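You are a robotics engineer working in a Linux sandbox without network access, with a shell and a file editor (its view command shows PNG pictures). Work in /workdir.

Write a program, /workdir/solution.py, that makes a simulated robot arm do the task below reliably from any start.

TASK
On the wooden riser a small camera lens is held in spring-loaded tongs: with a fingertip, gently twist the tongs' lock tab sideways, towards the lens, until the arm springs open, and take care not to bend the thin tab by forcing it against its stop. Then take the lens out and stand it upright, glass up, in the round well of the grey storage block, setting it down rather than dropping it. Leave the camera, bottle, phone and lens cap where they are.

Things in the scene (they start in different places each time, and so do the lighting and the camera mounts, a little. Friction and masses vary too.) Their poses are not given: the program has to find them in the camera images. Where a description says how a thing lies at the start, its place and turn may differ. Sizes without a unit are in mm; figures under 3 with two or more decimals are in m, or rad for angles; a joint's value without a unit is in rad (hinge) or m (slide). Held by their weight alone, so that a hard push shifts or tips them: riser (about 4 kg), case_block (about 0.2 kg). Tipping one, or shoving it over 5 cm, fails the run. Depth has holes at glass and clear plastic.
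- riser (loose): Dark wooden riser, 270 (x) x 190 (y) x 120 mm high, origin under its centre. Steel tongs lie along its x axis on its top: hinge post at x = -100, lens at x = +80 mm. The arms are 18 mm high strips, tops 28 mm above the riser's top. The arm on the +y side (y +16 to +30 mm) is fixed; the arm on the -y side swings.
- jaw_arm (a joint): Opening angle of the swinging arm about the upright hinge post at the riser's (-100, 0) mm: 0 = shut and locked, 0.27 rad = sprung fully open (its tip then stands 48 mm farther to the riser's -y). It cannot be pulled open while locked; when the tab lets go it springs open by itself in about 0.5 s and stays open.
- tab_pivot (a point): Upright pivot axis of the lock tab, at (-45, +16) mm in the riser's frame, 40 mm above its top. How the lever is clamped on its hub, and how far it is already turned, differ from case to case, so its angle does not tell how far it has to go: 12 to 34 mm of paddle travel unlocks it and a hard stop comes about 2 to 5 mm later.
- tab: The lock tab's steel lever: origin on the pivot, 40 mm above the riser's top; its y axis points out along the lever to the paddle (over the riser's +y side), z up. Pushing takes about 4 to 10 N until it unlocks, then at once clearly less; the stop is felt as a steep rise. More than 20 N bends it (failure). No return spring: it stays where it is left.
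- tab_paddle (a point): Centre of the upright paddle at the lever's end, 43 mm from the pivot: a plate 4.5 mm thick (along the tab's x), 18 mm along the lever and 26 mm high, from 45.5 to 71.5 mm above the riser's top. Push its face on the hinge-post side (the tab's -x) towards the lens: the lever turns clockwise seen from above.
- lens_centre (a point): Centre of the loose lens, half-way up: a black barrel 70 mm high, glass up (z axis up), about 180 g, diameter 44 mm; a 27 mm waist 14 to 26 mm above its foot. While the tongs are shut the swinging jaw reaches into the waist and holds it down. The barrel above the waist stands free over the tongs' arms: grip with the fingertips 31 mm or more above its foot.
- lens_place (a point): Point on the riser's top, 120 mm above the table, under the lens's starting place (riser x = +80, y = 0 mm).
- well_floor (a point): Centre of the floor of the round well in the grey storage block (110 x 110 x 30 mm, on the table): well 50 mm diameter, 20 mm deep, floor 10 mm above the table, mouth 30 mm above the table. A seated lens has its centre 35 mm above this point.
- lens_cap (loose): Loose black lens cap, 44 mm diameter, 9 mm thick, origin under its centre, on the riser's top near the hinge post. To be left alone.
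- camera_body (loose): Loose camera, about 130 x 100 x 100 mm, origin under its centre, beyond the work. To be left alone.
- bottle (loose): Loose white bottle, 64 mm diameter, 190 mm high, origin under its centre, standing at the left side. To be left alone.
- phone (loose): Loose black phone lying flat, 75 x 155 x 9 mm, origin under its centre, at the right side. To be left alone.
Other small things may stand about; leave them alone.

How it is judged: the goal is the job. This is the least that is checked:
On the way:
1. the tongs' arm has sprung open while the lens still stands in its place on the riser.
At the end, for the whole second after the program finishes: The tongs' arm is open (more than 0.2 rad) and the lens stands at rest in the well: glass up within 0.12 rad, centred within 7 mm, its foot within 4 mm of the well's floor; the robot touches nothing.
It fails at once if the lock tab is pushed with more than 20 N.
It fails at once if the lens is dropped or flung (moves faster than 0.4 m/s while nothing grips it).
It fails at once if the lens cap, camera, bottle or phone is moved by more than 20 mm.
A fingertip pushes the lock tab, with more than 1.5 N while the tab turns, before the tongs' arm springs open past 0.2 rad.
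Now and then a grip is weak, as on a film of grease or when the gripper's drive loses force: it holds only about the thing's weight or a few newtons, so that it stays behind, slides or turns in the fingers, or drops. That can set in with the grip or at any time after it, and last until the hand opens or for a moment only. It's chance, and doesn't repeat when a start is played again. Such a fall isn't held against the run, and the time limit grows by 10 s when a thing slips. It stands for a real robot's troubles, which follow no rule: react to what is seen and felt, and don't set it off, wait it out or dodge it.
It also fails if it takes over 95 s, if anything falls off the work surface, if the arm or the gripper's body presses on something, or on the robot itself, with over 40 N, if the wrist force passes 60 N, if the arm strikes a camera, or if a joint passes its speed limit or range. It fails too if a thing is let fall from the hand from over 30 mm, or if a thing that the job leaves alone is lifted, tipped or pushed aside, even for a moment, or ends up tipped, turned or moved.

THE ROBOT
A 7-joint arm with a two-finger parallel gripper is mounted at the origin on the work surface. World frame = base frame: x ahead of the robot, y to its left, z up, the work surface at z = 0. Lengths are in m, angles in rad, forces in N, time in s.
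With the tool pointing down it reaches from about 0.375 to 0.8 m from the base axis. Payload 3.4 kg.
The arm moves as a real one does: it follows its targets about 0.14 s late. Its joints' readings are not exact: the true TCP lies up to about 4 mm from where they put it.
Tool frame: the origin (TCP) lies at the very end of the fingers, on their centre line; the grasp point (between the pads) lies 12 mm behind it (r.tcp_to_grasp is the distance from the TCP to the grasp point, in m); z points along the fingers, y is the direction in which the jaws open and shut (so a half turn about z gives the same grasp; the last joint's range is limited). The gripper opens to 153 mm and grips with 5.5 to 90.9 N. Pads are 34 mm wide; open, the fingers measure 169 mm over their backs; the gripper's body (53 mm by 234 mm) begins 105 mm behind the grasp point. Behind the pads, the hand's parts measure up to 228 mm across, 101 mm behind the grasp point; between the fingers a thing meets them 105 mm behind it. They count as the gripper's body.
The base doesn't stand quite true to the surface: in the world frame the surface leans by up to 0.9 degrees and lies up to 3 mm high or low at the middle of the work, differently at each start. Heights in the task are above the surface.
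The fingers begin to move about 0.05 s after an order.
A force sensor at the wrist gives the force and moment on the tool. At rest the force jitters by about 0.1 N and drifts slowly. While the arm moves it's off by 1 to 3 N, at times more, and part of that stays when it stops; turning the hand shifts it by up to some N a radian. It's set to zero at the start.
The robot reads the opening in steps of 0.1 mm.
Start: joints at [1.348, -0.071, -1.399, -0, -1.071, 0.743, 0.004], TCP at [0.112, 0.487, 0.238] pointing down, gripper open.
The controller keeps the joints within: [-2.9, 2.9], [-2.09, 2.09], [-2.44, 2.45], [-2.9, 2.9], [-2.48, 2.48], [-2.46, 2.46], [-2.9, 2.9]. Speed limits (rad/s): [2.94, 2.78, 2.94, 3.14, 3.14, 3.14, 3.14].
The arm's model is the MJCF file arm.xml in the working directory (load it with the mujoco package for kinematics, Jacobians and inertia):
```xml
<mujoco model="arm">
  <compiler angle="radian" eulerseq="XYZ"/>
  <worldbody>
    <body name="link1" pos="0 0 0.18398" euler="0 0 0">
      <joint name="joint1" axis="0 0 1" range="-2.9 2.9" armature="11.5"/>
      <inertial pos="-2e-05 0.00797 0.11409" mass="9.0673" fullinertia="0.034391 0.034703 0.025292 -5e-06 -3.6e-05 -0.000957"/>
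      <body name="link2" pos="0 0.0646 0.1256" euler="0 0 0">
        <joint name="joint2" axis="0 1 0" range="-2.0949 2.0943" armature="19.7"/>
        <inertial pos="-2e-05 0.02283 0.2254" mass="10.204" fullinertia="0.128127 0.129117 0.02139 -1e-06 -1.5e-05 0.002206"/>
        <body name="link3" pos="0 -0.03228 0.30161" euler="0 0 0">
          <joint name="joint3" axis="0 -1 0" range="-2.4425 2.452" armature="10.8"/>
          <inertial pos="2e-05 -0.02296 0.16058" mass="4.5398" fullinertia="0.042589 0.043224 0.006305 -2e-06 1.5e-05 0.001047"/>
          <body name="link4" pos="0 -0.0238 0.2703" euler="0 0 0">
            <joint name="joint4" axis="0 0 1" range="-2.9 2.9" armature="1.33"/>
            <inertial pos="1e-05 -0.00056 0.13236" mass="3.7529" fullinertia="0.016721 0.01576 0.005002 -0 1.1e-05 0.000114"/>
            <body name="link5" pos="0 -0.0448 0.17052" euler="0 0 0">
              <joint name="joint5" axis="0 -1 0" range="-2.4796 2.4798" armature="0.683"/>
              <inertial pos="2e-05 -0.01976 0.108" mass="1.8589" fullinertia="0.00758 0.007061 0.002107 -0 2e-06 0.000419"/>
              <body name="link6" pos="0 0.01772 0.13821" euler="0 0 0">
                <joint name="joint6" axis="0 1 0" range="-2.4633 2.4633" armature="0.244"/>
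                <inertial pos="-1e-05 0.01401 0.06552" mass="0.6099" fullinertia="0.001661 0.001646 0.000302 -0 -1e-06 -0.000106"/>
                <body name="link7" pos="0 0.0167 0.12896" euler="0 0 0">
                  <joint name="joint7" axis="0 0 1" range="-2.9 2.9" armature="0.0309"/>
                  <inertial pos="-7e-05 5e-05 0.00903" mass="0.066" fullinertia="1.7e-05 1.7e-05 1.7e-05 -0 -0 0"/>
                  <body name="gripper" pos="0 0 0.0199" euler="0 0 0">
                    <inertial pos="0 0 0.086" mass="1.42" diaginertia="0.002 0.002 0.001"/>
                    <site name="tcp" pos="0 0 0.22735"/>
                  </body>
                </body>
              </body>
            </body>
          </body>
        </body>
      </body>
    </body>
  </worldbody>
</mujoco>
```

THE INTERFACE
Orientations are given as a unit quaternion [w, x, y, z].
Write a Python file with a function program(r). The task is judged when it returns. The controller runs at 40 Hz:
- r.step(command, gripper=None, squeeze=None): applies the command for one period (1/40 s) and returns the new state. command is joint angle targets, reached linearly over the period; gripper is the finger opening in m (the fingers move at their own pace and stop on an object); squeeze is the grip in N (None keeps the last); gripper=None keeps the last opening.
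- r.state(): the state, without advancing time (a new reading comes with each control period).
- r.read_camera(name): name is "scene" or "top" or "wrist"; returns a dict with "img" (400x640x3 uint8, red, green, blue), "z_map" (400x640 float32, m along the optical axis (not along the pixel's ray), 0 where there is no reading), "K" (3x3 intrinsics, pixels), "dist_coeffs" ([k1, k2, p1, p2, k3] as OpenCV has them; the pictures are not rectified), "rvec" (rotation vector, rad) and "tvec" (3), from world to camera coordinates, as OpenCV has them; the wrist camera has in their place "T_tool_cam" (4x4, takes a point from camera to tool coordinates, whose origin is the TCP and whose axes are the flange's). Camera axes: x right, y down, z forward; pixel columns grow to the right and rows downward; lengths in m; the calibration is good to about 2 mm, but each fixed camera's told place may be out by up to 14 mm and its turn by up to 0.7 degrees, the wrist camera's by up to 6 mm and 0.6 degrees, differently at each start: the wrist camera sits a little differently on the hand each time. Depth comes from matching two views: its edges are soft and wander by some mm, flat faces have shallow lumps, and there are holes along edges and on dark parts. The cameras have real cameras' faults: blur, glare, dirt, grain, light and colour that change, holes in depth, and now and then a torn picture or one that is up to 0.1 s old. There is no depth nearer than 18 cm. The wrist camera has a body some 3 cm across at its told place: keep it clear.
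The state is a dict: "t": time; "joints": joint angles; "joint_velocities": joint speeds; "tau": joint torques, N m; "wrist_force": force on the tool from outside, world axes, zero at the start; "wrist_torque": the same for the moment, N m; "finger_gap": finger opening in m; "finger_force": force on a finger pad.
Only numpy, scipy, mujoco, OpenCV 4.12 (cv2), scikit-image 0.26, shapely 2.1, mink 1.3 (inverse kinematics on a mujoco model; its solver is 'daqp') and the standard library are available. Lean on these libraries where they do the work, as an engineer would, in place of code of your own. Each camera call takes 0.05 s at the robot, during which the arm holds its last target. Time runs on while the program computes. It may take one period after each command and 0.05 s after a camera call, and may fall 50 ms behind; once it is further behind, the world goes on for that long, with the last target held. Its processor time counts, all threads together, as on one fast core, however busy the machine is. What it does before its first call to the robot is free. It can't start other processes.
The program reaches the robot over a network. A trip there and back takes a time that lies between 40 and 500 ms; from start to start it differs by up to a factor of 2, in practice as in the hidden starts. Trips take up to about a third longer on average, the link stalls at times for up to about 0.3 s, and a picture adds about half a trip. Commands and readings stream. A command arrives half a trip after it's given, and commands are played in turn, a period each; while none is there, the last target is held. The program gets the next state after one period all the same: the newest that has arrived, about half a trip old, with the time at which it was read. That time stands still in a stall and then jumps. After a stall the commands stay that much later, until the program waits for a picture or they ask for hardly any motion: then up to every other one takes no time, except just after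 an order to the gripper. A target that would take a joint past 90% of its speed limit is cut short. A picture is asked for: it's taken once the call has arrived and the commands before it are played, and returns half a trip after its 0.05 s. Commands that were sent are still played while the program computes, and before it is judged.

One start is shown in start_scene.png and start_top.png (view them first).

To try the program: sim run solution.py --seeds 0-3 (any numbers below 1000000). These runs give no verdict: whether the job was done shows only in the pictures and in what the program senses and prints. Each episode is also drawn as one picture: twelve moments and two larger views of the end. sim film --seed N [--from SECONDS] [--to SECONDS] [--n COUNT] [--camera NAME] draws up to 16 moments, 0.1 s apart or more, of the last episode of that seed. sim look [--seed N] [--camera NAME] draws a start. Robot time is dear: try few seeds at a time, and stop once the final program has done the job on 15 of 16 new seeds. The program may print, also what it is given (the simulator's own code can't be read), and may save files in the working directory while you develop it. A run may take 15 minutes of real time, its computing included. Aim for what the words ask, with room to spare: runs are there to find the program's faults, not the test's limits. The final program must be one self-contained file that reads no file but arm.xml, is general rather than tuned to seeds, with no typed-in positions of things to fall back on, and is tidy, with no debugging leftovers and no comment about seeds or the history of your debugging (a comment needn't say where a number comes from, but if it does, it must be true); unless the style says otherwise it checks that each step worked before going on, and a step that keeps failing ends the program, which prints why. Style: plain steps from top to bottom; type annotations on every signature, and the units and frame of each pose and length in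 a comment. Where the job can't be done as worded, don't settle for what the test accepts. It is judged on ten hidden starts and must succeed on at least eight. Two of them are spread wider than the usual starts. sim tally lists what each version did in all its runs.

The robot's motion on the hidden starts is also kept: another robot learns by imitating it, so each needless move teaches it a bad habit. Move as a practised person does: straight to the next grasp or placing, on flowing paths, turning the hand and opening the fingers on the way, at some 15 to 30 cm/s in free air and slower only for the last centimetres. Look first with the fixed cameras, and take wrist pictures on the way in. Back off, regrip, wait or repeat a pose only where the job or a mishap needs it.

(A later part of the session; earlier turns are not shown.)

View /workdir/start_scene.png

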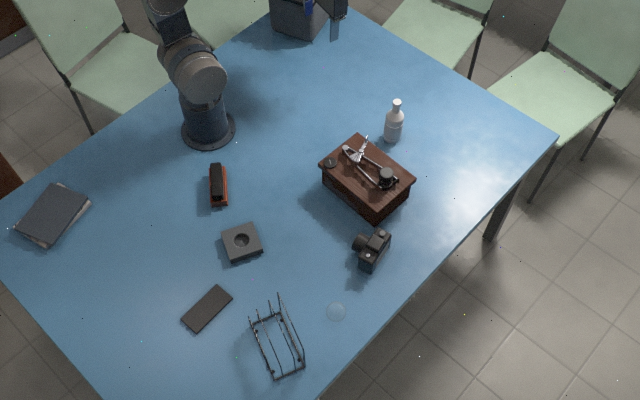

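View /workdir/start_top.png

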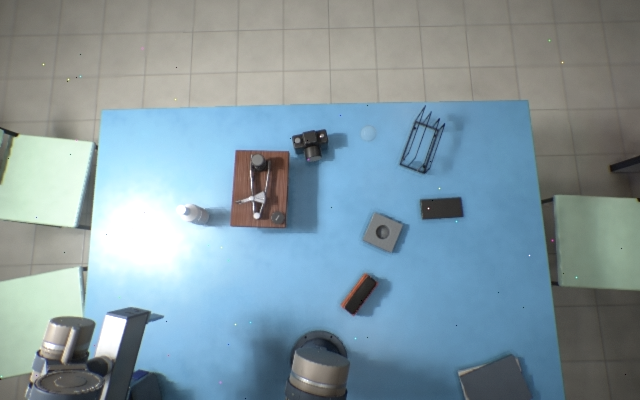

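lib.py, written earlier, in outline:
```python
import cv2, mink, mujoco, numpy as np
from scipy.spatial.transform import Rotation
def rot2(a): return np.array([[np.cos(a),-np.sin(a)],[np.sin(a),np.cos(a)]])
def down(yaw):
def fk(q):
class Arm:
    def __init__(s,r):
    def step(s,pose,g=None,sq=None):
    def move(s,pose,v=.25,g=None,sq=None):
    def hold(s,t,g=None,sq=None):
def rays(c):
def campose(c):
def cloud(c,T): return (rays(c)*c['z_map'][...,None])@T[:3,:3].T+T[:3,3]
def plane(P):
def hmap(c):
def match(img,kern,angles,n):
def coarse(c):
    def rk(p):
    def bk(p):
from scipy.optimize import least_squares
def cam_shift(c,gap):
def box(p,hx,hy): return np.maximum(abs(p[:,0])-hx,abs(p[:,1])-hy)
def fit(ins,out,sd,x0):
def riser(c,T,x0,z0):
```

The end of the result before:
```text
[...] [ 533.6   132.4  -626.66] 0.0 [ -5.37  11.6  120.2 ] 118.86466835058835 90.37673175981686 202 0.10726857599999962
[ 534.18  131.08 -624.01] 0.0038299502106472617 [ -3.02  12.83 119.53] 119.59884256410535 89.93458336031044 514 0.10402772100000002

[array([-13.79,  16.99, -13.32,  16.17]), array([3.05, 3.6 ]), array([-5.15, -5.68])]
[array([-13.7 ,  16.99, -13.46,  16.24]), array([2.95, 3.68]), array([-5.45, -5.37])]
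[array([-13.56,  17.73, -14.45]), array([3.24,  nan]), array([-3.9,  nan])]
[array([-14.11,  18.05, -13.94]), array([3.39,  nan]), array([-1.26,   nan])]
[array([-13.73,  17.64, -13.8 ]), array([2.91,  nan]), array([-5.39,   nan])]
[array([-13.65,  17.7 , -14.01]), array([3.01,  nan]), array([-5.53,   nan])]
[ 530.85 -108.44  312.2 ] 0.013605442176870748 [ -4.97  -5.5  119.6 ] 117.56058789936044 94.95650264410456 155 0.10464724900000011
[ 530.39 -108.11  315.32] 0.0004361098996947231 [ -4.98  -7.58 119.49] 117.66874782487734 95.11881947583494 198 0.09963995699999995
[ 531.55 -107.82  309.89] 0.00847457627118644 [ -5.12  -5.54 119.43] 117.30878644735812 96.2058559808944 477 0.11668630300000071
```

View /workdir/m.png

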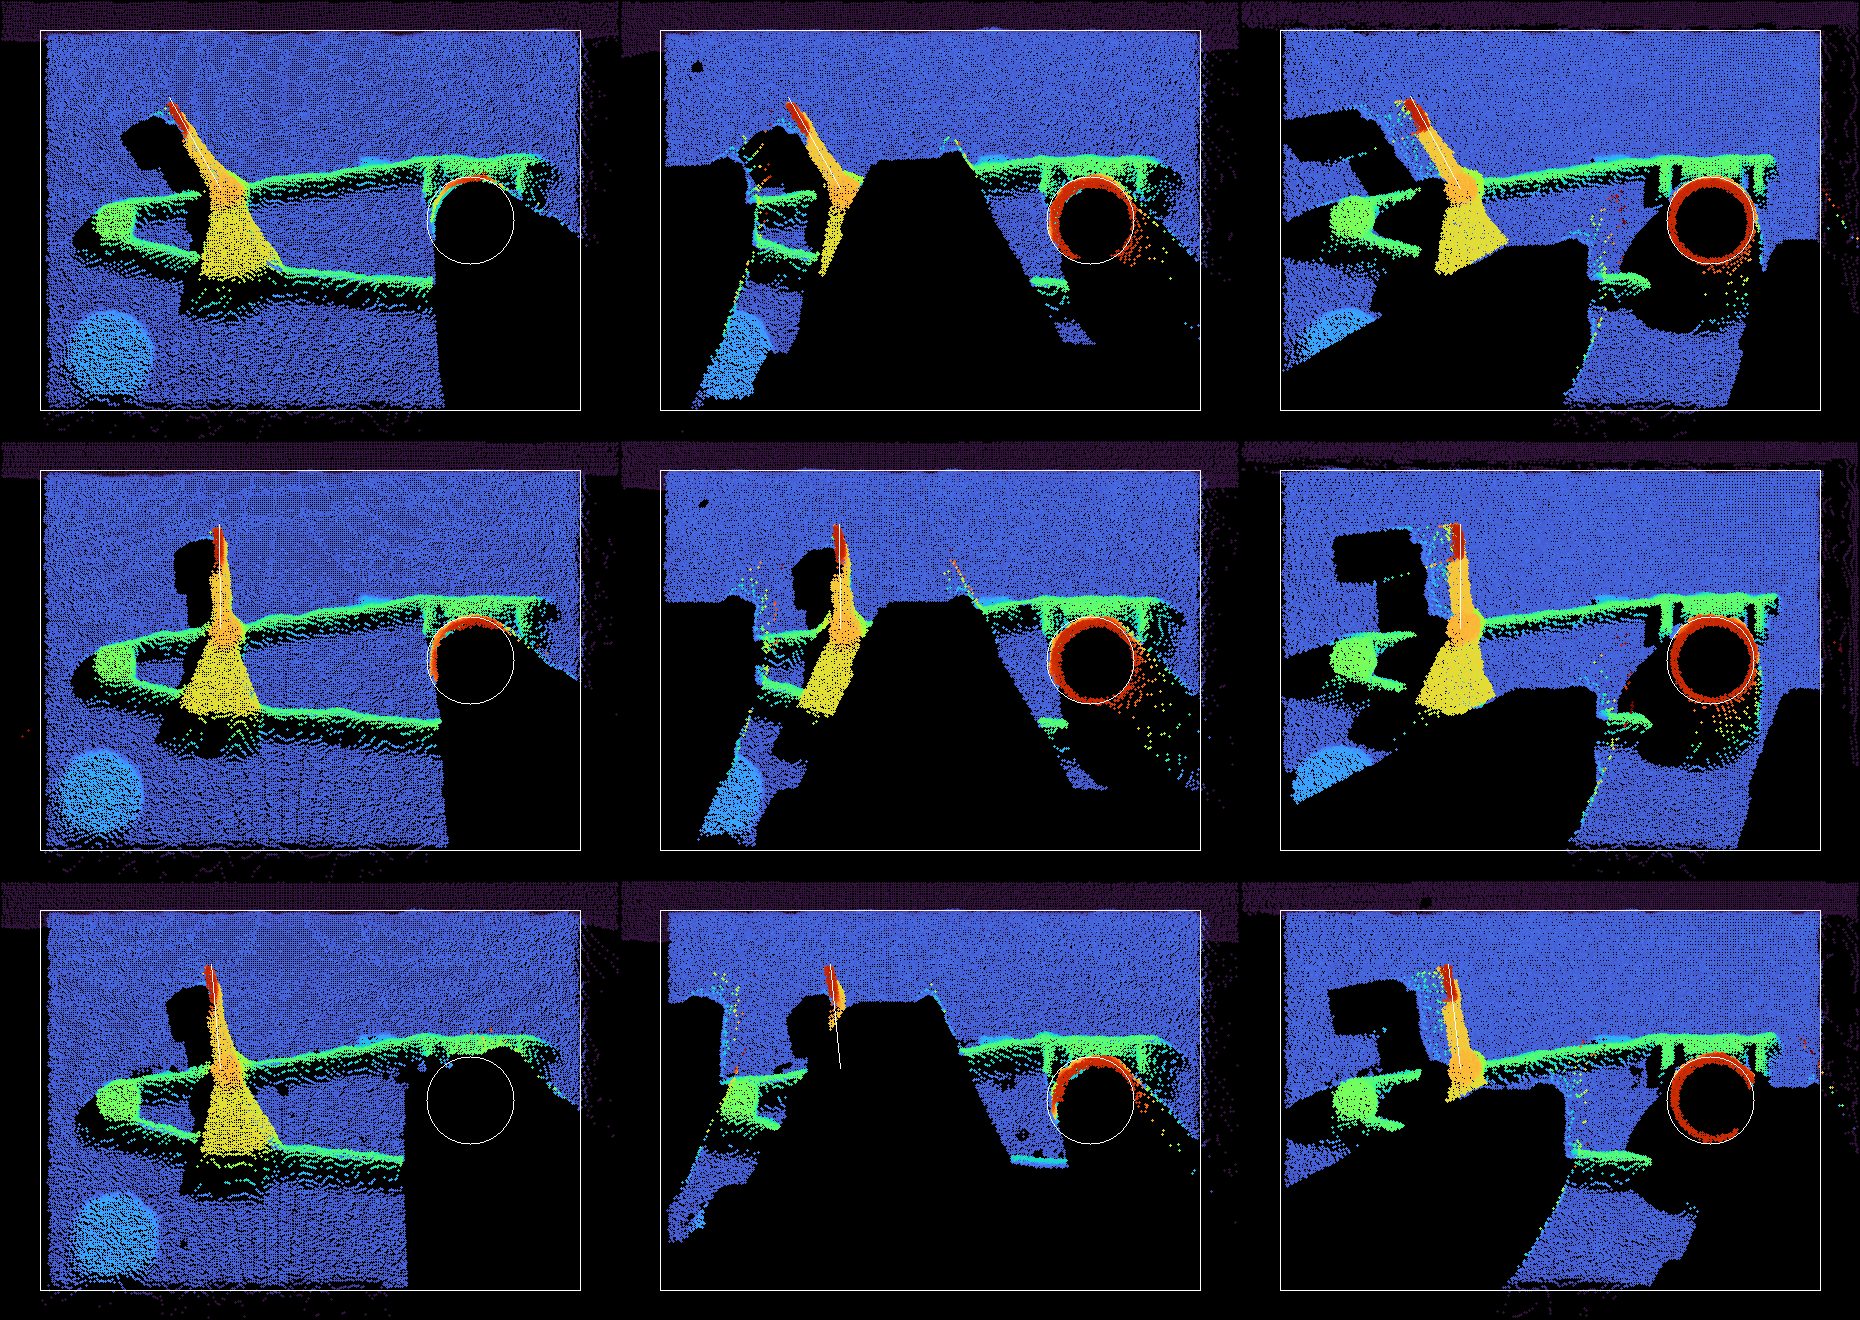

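```bash
cd /workdir; sed -i 's/zs\[0\]+.001\]/zs[0]+.0035]/' lib.py; cat > probe2.py <<'E'
import sys;sys.path.insert(0,'/workdir')
from lib import *
import pickle,time
def program(r):
    A=Arm(r);d={'top':r.read_camera('top'),'w':[]}
    ri,bl,H,co=coarse(d['top']);d['ri']=ri;d['bl']=bl
    def pic():
        A.hold(.25);c=r.read_camera('wrist');c['st']=r.state();c['cmd']=A.pose;d['w'].append(c);return c
    x=np.r_[ri[1],ri[2]]
    def P(a,b,z,t=0): return np.r_[x[:2]+rot2(x[2])@[a,b],z,x[2]+t]
    A.move(P(-.04,.03,.28));c=pic();X=calib(c);d['X']=X
    x,e,co,a,n,L=riser(c,fk(c['st']['joints'])@X,x,.12);z=co@np.r_[x[:2],1];print(x,e,np.degrees(a),z)
    def push(s,h=.054):
        b=a-s/.052;u=np.array([np.cos(b),np.sin(b)]);n=np.array([u[1],-u[0]]);ps=b-np.pi/2-.17
        p=np.array([-.045,.016])+.05*u-.00225*n+.02*np.array([np.cos(ps),np.sin(ps)]);return P(*p,z+h,ps),rot2(x[2])@n
    A.move(push(-.008,.09)[0],.15,g=.04,sq=14);A.hold(.5);A.move(push(-.008)[0],.08);A.hold(.5)
    F0=A.st['wrist_force'].copy();s=-.008;pk=0;T=[];stop=None
    while s<.046:
        if stop is None: s+=.006*DT
        p,n=push(s);st=A.step(p);f=-(st['wrist_force']-F0)[:2]@n;pk=max(pk,f)
        T.append((st['t'],s,f,(st['wrist_force']-F0)[2],-(st['wrist_force']-F0)[:2]@[-n[1],n[0]],st['finger_force'],st['finger_gap'],(p[:2]-fk(st['joints'])[:2,3])@n))
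        if stop is None and(f>12.5 or(pk>2.5 and s>.008 and f<.6*pk)):stop=len(T)
        if stop and len(T)>stop+24:break
    d['T']=np.array(T);pic()
    A.move(push(s-.004,.09)[0],.1);A.move(P(.07,0,z+.11),.15,g=.09);pic()
    A.move(P(.08,0,z+.038),.1);A.hold(.8,g=.0,sq=20);pic();A.move(P(.08,0,z+.13),.15);pic()
    A.move(np.r_[bl[1],z+.13,x[2]]);pic()
    A.move(np.r_[bl[1]+rot2(x[2])@[0,-.025],.16,x[2]],.15);pic()
    d['log']=A.log
    pickle.dump(d,open(f'data/p2_{time.time():.3f}.pkl','wb'))
E
sim run probe2.py --seeds 0-2; python -c "import matplotlib"
```

```text
seed 0: ran (20.97 s, 0.28 s of it while the program computed)
  peaks (forces smoothed over 0.04 s; joint_speed as a share of its limit): {'wrist_N': 34.59, 'joint_speed': 0.18}
  printed:
    [ 0.53384259  0.13304743 -0.63302364] 0.004208110175975516 90.49072311259441 0.12154623959459315
seed 1: ran (25.67 s, 0.29 s of it while the program computed)
  peaks (forces smoothed over 0.04 s; joint_speed as a share of its limit): {'wrist_N': 7.42, 'joint_speed': 0.28}
  printed:
    [ 0.53103143 -0.10829809  0.31008682] 0.008258258258258258 96.09538210043068 0.1199431364880135
seed 2: ran (21.42 s, 0.25 s of it while the program computed)
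  peaks (forces smoothed over 0.04 s; joint_speed as a share of its limit): {'wrist_N': 39.49, 'joint_speed': 0.23}
  printed:
    [ 0.54051287  0.15551398 -0.50857042] 0.005044136191677175 119.76575013906802 0.12085450280590462
seed 0 drawn, picture: /workdir/pics/film_14_0.png
seed 1 drawn, picture: /workdir/pics/film_14_1.png
seed 2 drawn, picture: /workdir/pics/film_14_2.png
3 run
Traceback (most recent call last):
  File "<string>", line 1, in <module>
    import matplotlib
ModuleNotFoundError: No module named 'matplotlib'
```

```bash
cd /workdir; cat > pl.py <<'E'
import cv2,numpy as np
def plot(x,ys,lo,hi,w=900,h=330,step=2,title=''):
    im=np.full((h,w,3),255,np.uint8);X=lambda v:(30+(v-x.min())/(np.ptp(x)+1e-9)*(w-40));Y=lambda v:h-15-(v-lo)/(hi-lo)*(h-20)
    for v in np.arange(lo,hi+1e-9,step):cv2.line(im,(30,int(Y(v))),(w,int(Y(v))),(220,220,220));cv2.putText(im,f'{v:g}',(0,int(Y(v))+4),0,.4,(0,0,0))
    for v in np.arange(np.ceil(x.min()),x.max()):cv2.line(im,(int(X(v)),0),(int(X(v)),h-15),(220,220,220));cv2.putText(im,f'{v:g}',(int(X(v))-5,h-2),0,.4,(0,0,0))
    for y,c in zip(ys,[(0,0,255),(255,0,0),(0,160,0),(0,0,0),(200,0,200),(0,160,255)]):cv2.polylines(im,[np.c_[X(x),np.clip(Y(y),-5,h+5)].astype(np.int32)],False,c,1,cv2.LINE_AA)
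    cv2.putText(im,title,(40,15),0,.5,(0,0,0));return im
E
cat > v3.py <<'E'
from lib import *
from pl import plot
import glob,pickle
D=[pickle.load(open(f,'rb')) for f in sorted(glob.glob('data/p2*'))]
cv2.imwrite('m.png',np.vstack([plot(T[:,0],[T[:,2],T[:,3],T[:,4],T[:,5],(T[:,6]-.04)*1e3,T[:,7]*1e3],-6,40,1500,500) for T in[d['T'] for d in D]]))
cv2.imwrite('m2.png',np.vstack([np.hstack([d['w'][i]['img'][...,::-1] for d in D]) for i in (1,2,3,4,6)]))
np.set_printoptions(precision=2,suppress=True,linewidth=200)
for d in D: print(d['T'][-48:]*[1,1e3,1,1,1,1,1e3,1e3])
E
python v3.py
```

View /workdir/m.png

View /workdir/m2.png

```text
[[ 8.64  5.35  3.62  0.18 -0.03  1.99 40.09  1.62]
 [ 8.67  5.5   3.52 -0.04 -0.33  2.   40.09  1.62]
 [ 8.69  5.65  3.79  0.31 -0.59  1.97 40.09  1.55]
 [ 8.72  5.8   3.31  0.52 -1.21  1.98 40.09  1.47]
 [ 8.74  5.95  3.36  0.41 -1.09  1.98 40.09  1.51]
 [ 8.77  6.1   3.16 -0.06 -1.35  1.93 40.09  1.43]
 [ 8.78  6.25  3.11  0.09 -1.56  1.93 40.09  1.53]
 [ 8.81  6.4   3.49  0.   -1.16  1.93 40.09  1.44]
 [ 8.83  6.55  3.61 -0.09 -1.08  1.91 40.09  1.44]
 [ 8.86  6.7   3.67 -0.25 -0.99  1.89 40.09  1.42]
 [ 8.89  6.85  3.53  0.21 -0.92  1.88 40.09  1.38]
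 [ 8.92  7.    3.47  0.35 -1.06  1.89 40.09  1.36]
 [ 8.94  7.15  3.45  0.04 -0.8   1.86 40.09  1.3 ]
 [ 8.97  7.3   3.13  0.53 -0.59  1.87 40.09  1.3 ]
 [ 9.    7.45  3.07  0.46 -0.96  1.85 40.09  1.27]
 [ 9.03  7.6   3.24  0.4  -1.02  1.83 40.09  1.25]
 [ 9.05  7.75  3.13  0.07 -0.83  1.83 40.09  1.24]
 [ 9.07  7.9   3.14  0.06 -0.95  1.83 40.09  1.28]
 [ 9.09  8.05  3.38  0.35 -1.03  1.86 40.09  1.31]
 [ 9.12  8.2   3.08  0.13 -1.21  1.81 40.09  1.27]
 [ 9.14  8.35  3.07  0.39 -1.98  1.83 40.09  1.27]
 [ 9.18  8.5   3.02  0.26 -1.86  1.82 40.09  1.22]
 [ 9.19  8.65  2.62  0.26 -1.6   1.81 40.09  1.3 ]
 [ 9.22  8.65  2.89  0.02 -1.52  1.84 40.09  1.14]
 [ 9.23  8.65  3.22  0.02 -1.96  1.84 40.09  1.07]
 [ 9.26  8.65  2.99  0.33 -2.04  1.78 40.09  0.89]
 [ 9.28  8.65  2.77  0.34 -2.28  1.79 40.09  0.77]
 [ 9.31  8.65  2.74  0.15 -2.06  1.85 40.09  0.64]
 [ 9.33  8.65  2.9  -0.02 -2.77  1.85 40.09  0.49]
 [ 9.38  8.65  3.02  0.2  -3.    1.94 40.09  0.29]
 [ 9.4   8.65  3.18  0.26 -2.74  2.01 40.09  0.22]
 [ 9.43  8.65  3.29  0.31 -2.96  2.06 40.09  0.14]
 [ 9.43  8.65  3.31  0.24 -2.97  2.11 40.09  0.03]
 [ 9.45  8.65  3.    0.07 -3.02  1.92 40.09 -0.02]
 [ 9.45  8.65  3.    0.07 -3.02  1.92 40.09 -0.02]
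 [ 9.52  8.65  3.05 -0.18 -2.99  2.03 40.09 -0.12]
 [ 9.54  8.65  3.03 -0.21 -3.29  2.04 40.09 -0.1 ]
 [ 9.57  8.65  3.   -0.06 -3.27  2.01 40.09 -0.12]
 [ 9.59  8.65  2.94  0.08 -3.32  2.01 40.09 -0.12]
 [ 9.62  8.65  2.91  0.07 -3.32  2.   40.09 -0.08]
 [ 9.64  8.65  2.69  0.01 -3.39  1.99 40.09 -0.08]
 [ 9.67  8.65  3.02  0.06 -3.04  1.98 40.09 -0.1 ]
 [ 9.7   8.65  2.87  0.14 -3.29  1.97 40.09 -0.09]
 [ 9.72  8.65  2.99 -0.04 -3.33  1.97 40.09 -0.08]
 [ 9.75  8.65  2.85  0.06 -3.18  1.96 40.09 -0.1 ]
 [ 9.78  8.65  2.86  0.2  -3.33  1.96 40.09 -0.07]
 [ 9.8   8.65  2.91 -0.04 -3.64  1.95 40.09 -0.06]
 [ 9.82  8.65  2.63 -0.08 -3.54  1.95 40.09 -0.08]]
[[ 8.73  5.65  3.68 -0.61  0.97  1.87 40.09  1.85]
 [ 8.77  5.8   4.26 -0.27  1.08  1.9  40.09  1.78]
 [ 8.79  5.95  3.93  0.59  1.09  1.84 40.09  1.77]
 [ 8.82  6.1   3.62  0.1   1.15  1.85 40.09  1.73]
 [ 8.84  6.25  4.24  0.7   0.95  1.88 40.09  1.73]
 [ 8.87  6.4   3.92  0.66  0.6   1.8  40.09  1.68]
 [ 8.89  6.55  3.92  0.3   0.54  1.81 40.09  1.66]
 [ 8.92  6.7   3.94 -0.1   0.8   1.83 40.09  1.66]
 [ 8.94  6.85  3.97 -0.19  0.59  1.76 40.09  1.66]
 [ 8.96  7.    4.25 -0.19  0.59  1.78 40.09  1.67]
 [ 8.98  7.15  3.87  0.15  0.68  1.73 40.09  1.65]
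 [ 9.02  7.3   4.23  0.19  0.78  1.77 40.09  1.59]
 [ 9.04  7.45  3.86  0.07  0.82  1.7  40.09  1.58]
 [ 9.07  7.6   3.65 -0.03  0.83  1.69 40.09  1.56]
 [ 9.09  7.75  3.83  0.07  0.81  1.7  40.09  1.6 ]
 [ 9.12  7.9   3.72  0.45  0.41  1.72 40.09  1.57]
 [ 9.13  8.05  3.67 -0.38  0.9   1.68 40.09  1.61]
 [ 9.16  8.2   3.5  -0.4   1.04  1.7  40.09  1.61]
 [ 9.18  8.35  3.49 -0.4   0.6   1.64 40.09  1.6 ]
 [ 9.22  8.5   3.46 -0.62  0.48  1.66 40.09  1.54]
 [ 9.24  8.65  3.56 -0.43  0.3   1.65 40.09  1.55]
 [ 9.26  8.8   3.41 -0.41  0.22  1.65 40.09  1.64]
 [ 9.28  8.95  3.38 -0.19  0.77  1.61 40.09  1.58]
 [ 9.31  8.95  3.31 -0.08  0.35  1.56 40.09  1.44]
 [ 9.33  8.95  3.3  -0.1   0.38  1.56 40.09  1.32]
 [ 9.36  8.95  3.25  0.42  0.1   1.59 40.09  1.16]
 [ 9.38  8.95  3.57  0.21  0.17  1.59 40.09  1.08]
 [ 9.4   8.95  3.73  0.27 -0.1   1.63 40.09  0.97]
 [ 9.43  8.95  3.81  0.37 -0.12  1.7  40.09  0.88]
 [ 9.46  8.95  3.66  0.7  -0.21  1.81 40.09  0.71]
 [ 9.48  8.95  4.08  0.17 -0.27  1.74 40.09  0.58]
 [ 9.52  8.95  4.14  0.13  0.15  1.77 40.09  0.39]
 [ 9.54  8.95  4.12 -0.15  0.13  1.98 40.09  0.33]
 [ 9.57  8.95  4.05  0.43 -0.39  2.01 40.09  0.24]
 [ 9.58  8.95  4.1   0.23 -0.39  2.01 40.09  0.14]
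 [ 9.61  8.95  4.42  0.46 -0.61  2.07 40.09  0.08]
 [ 9.62  8.95  4.58  0.29 -0.56  2.06 40.09  0.06]
 [ 9.62  8.95  4.58  0.29 -0.56  2.06 40.09  0.06]
 [ 9.62  8.95  4.58  0.29 -0.56  2.06 40.09  0.06]
 [ 9.62  8.95  4.58  0.29 -0.56  2.06 40.09  0.06]
 [ 9.74  8.95  4.16  0.45 -0.55  2.01 40.09  0.06]
 [ 9.75  8.95  4.33  0.76 -0.53  2.01 40.09  0.01]
 [ 9.75  8.95  4.33  0.76 -0.53  2.01 40.09  0.01]
 [ 9.77  8.95  4.15  0.53 -0.73  2.01 40.09  0.04]
 [ 9.79  8.95  4.32  0.74 -0.56  2.   40.09  0.04]
 [ 9.86  8.95  4.26  0.46 -0.52  2.   40.09  0.05]
 [ 9.89  8.95  4.41  0.43 -0.65  1.99 40.09  0.03]
 [ 9.92  8.95  4.29  0.44 -0.34  1.99 40.09  0.02]]
[[13.19 27.55  5.29  0.23 -4.84  2.56 40.09  1.7 ]
 [13.21 27.7   5.09  0.91 -4.84  2.53 40.09  1.73]
 [13.23 27.85  4.57  0.42 -4.9   2.53 40.09  1.68]
 [13.26 28.    4.68  0.03 -5.36  2.48 40.09  1.67]
 [13.29 28.15  4.68  0.26 -5.33  2.49 40.09  1.64]
 [13.32 28.3   4.55  0.27 -5.43  2.45 40.09  1.59]
 [13.34 28.45  4.39  0.05 -5.    2.41 40.09  1.55]
 [13.36 28.6   4.5   0.25 -4.87  2.41 40.09  1.57]
 [13.38 28.75  4.8  -0.05 -5.23  2.38 40.09  1.57]
 [13.4  28.9   4.62  0.17 -4.6   2.38 40.09  1.57]
 [13.42 29.05  4.74  0.05 -4.62  2.39 40.09  1.65]
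 [13.46 29.2   4.42  0.22 -4.83  2.35 40.09  1.5 ]
 [13.48 29.35  4.65 -0.12 -3.8   2.24 40.09  1.51]
 [13.51 29.5   4.58  0.24 -4.46  2.24 40.09  1.48]
 [13.53 29.65  4.57 -0.01 -4.6   2.22 40.09  1.44]
 [13.57 29.8   4.22 -0.03 -3.56  2.16 40.09  1.35]
 [13.58 29.95  4.88 -0.35 -3.54  2.15 40.09  1.38]
 [13.61 30.1   4.08 -0.37 -3.78  2.17 40.09  1.35]
 [13.63 30.25  4.21 -0.55 -3.89  2.15 40.09  1.34]
 [13.66 30.4   3.95 -0.28 -4.34  2.13 40.09  1.36]
 [13.69 30.55  3.98 -0.73 -3.56  2.04 40.09  1.28]
 [13.72 30.7   4.55 -0.77 -3.58  2.06 40.09  1.22]
 [13.74 30.85  3.71 -0.25 -3.85  2.04 40.09  1.18]
 [13.77 30.85  3.68 -0.69 -4.2   2.02 40.09  1.06]
 [13.78 30.85  3.82 -0.65 -4.14  2.02 40.09  0.99]
 [13.8  30.85  3.62 -0.91 -2.86  1.89 40.09  0.84]
 [13.84 30.85  3.6  -1.26 -3.56  1.83 40.09  0.54]
 [13.87 30.85  3.14 -1.08 -3.26  1.61 40.09  0.37]
 [13.89 30.85  2.78 -1.32 -1.49  1.25 40.09  0.09]
 [13.92 30.85  2.43 -0.93 -1.08  0.77 40.09 -0.19]
 [13.94 30.85  1.35 -0.77 -0.19  0.28 40.09 -0.53]
 [13.97 30.85  1.25 -0.33  0.02  0.16 39.96 -0.85]
 [13.99 30.85  0.05  0.02  0.72  0.   39.96 -1.13]
 [14.02 30.85  0.3  -0.44  1.06  0.   39.96 -1.29]
 [14.04 30.85  0.46  0.26  0.95  0.   39.96 -1.37]
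 [14.07 30.85  0.58  0.23  0.95  0.   39.96 -1.41]
 [14.09 30.85  0.65  0.22  0.63  0.   39.96 -1.44]
 [14.1  30.85  0.87  0.09  0.49  0.   39.96 -1.4 ]
 [14.12 30.85  0.51 -0.03  0.45  0.   39.96 -1.29]
 [14.17 30.85  0.43  0.3   0.67  0.   39.96 -1.17]
 [14.19 30.85  0.52  0.33  0.63  0.   39.96 -1.15]
 [14.22 30.85  0.49 -0.22  0.64  0.   39.96 -1.06]
 [14.24 30.85  0.65  0.08  0.35  0.   39.96 -1.1 ]
 [14.27 30.85  0.53 -0.06  0.63  0.   39.96 -1.07]
 [14.29 30.85  0.57  0.17  0.18  0.   39.96 -1.04]
 [14.32 30.85  0.81 -0.1   0.7   0.   39.96 -0.99]
 [14.32 30.85  0.65  0.06  0.47  0.   39.96 -1.01]
 [14.35 30.85  0.56  0.05  0.68  0.   39.96 -0.95]]
```

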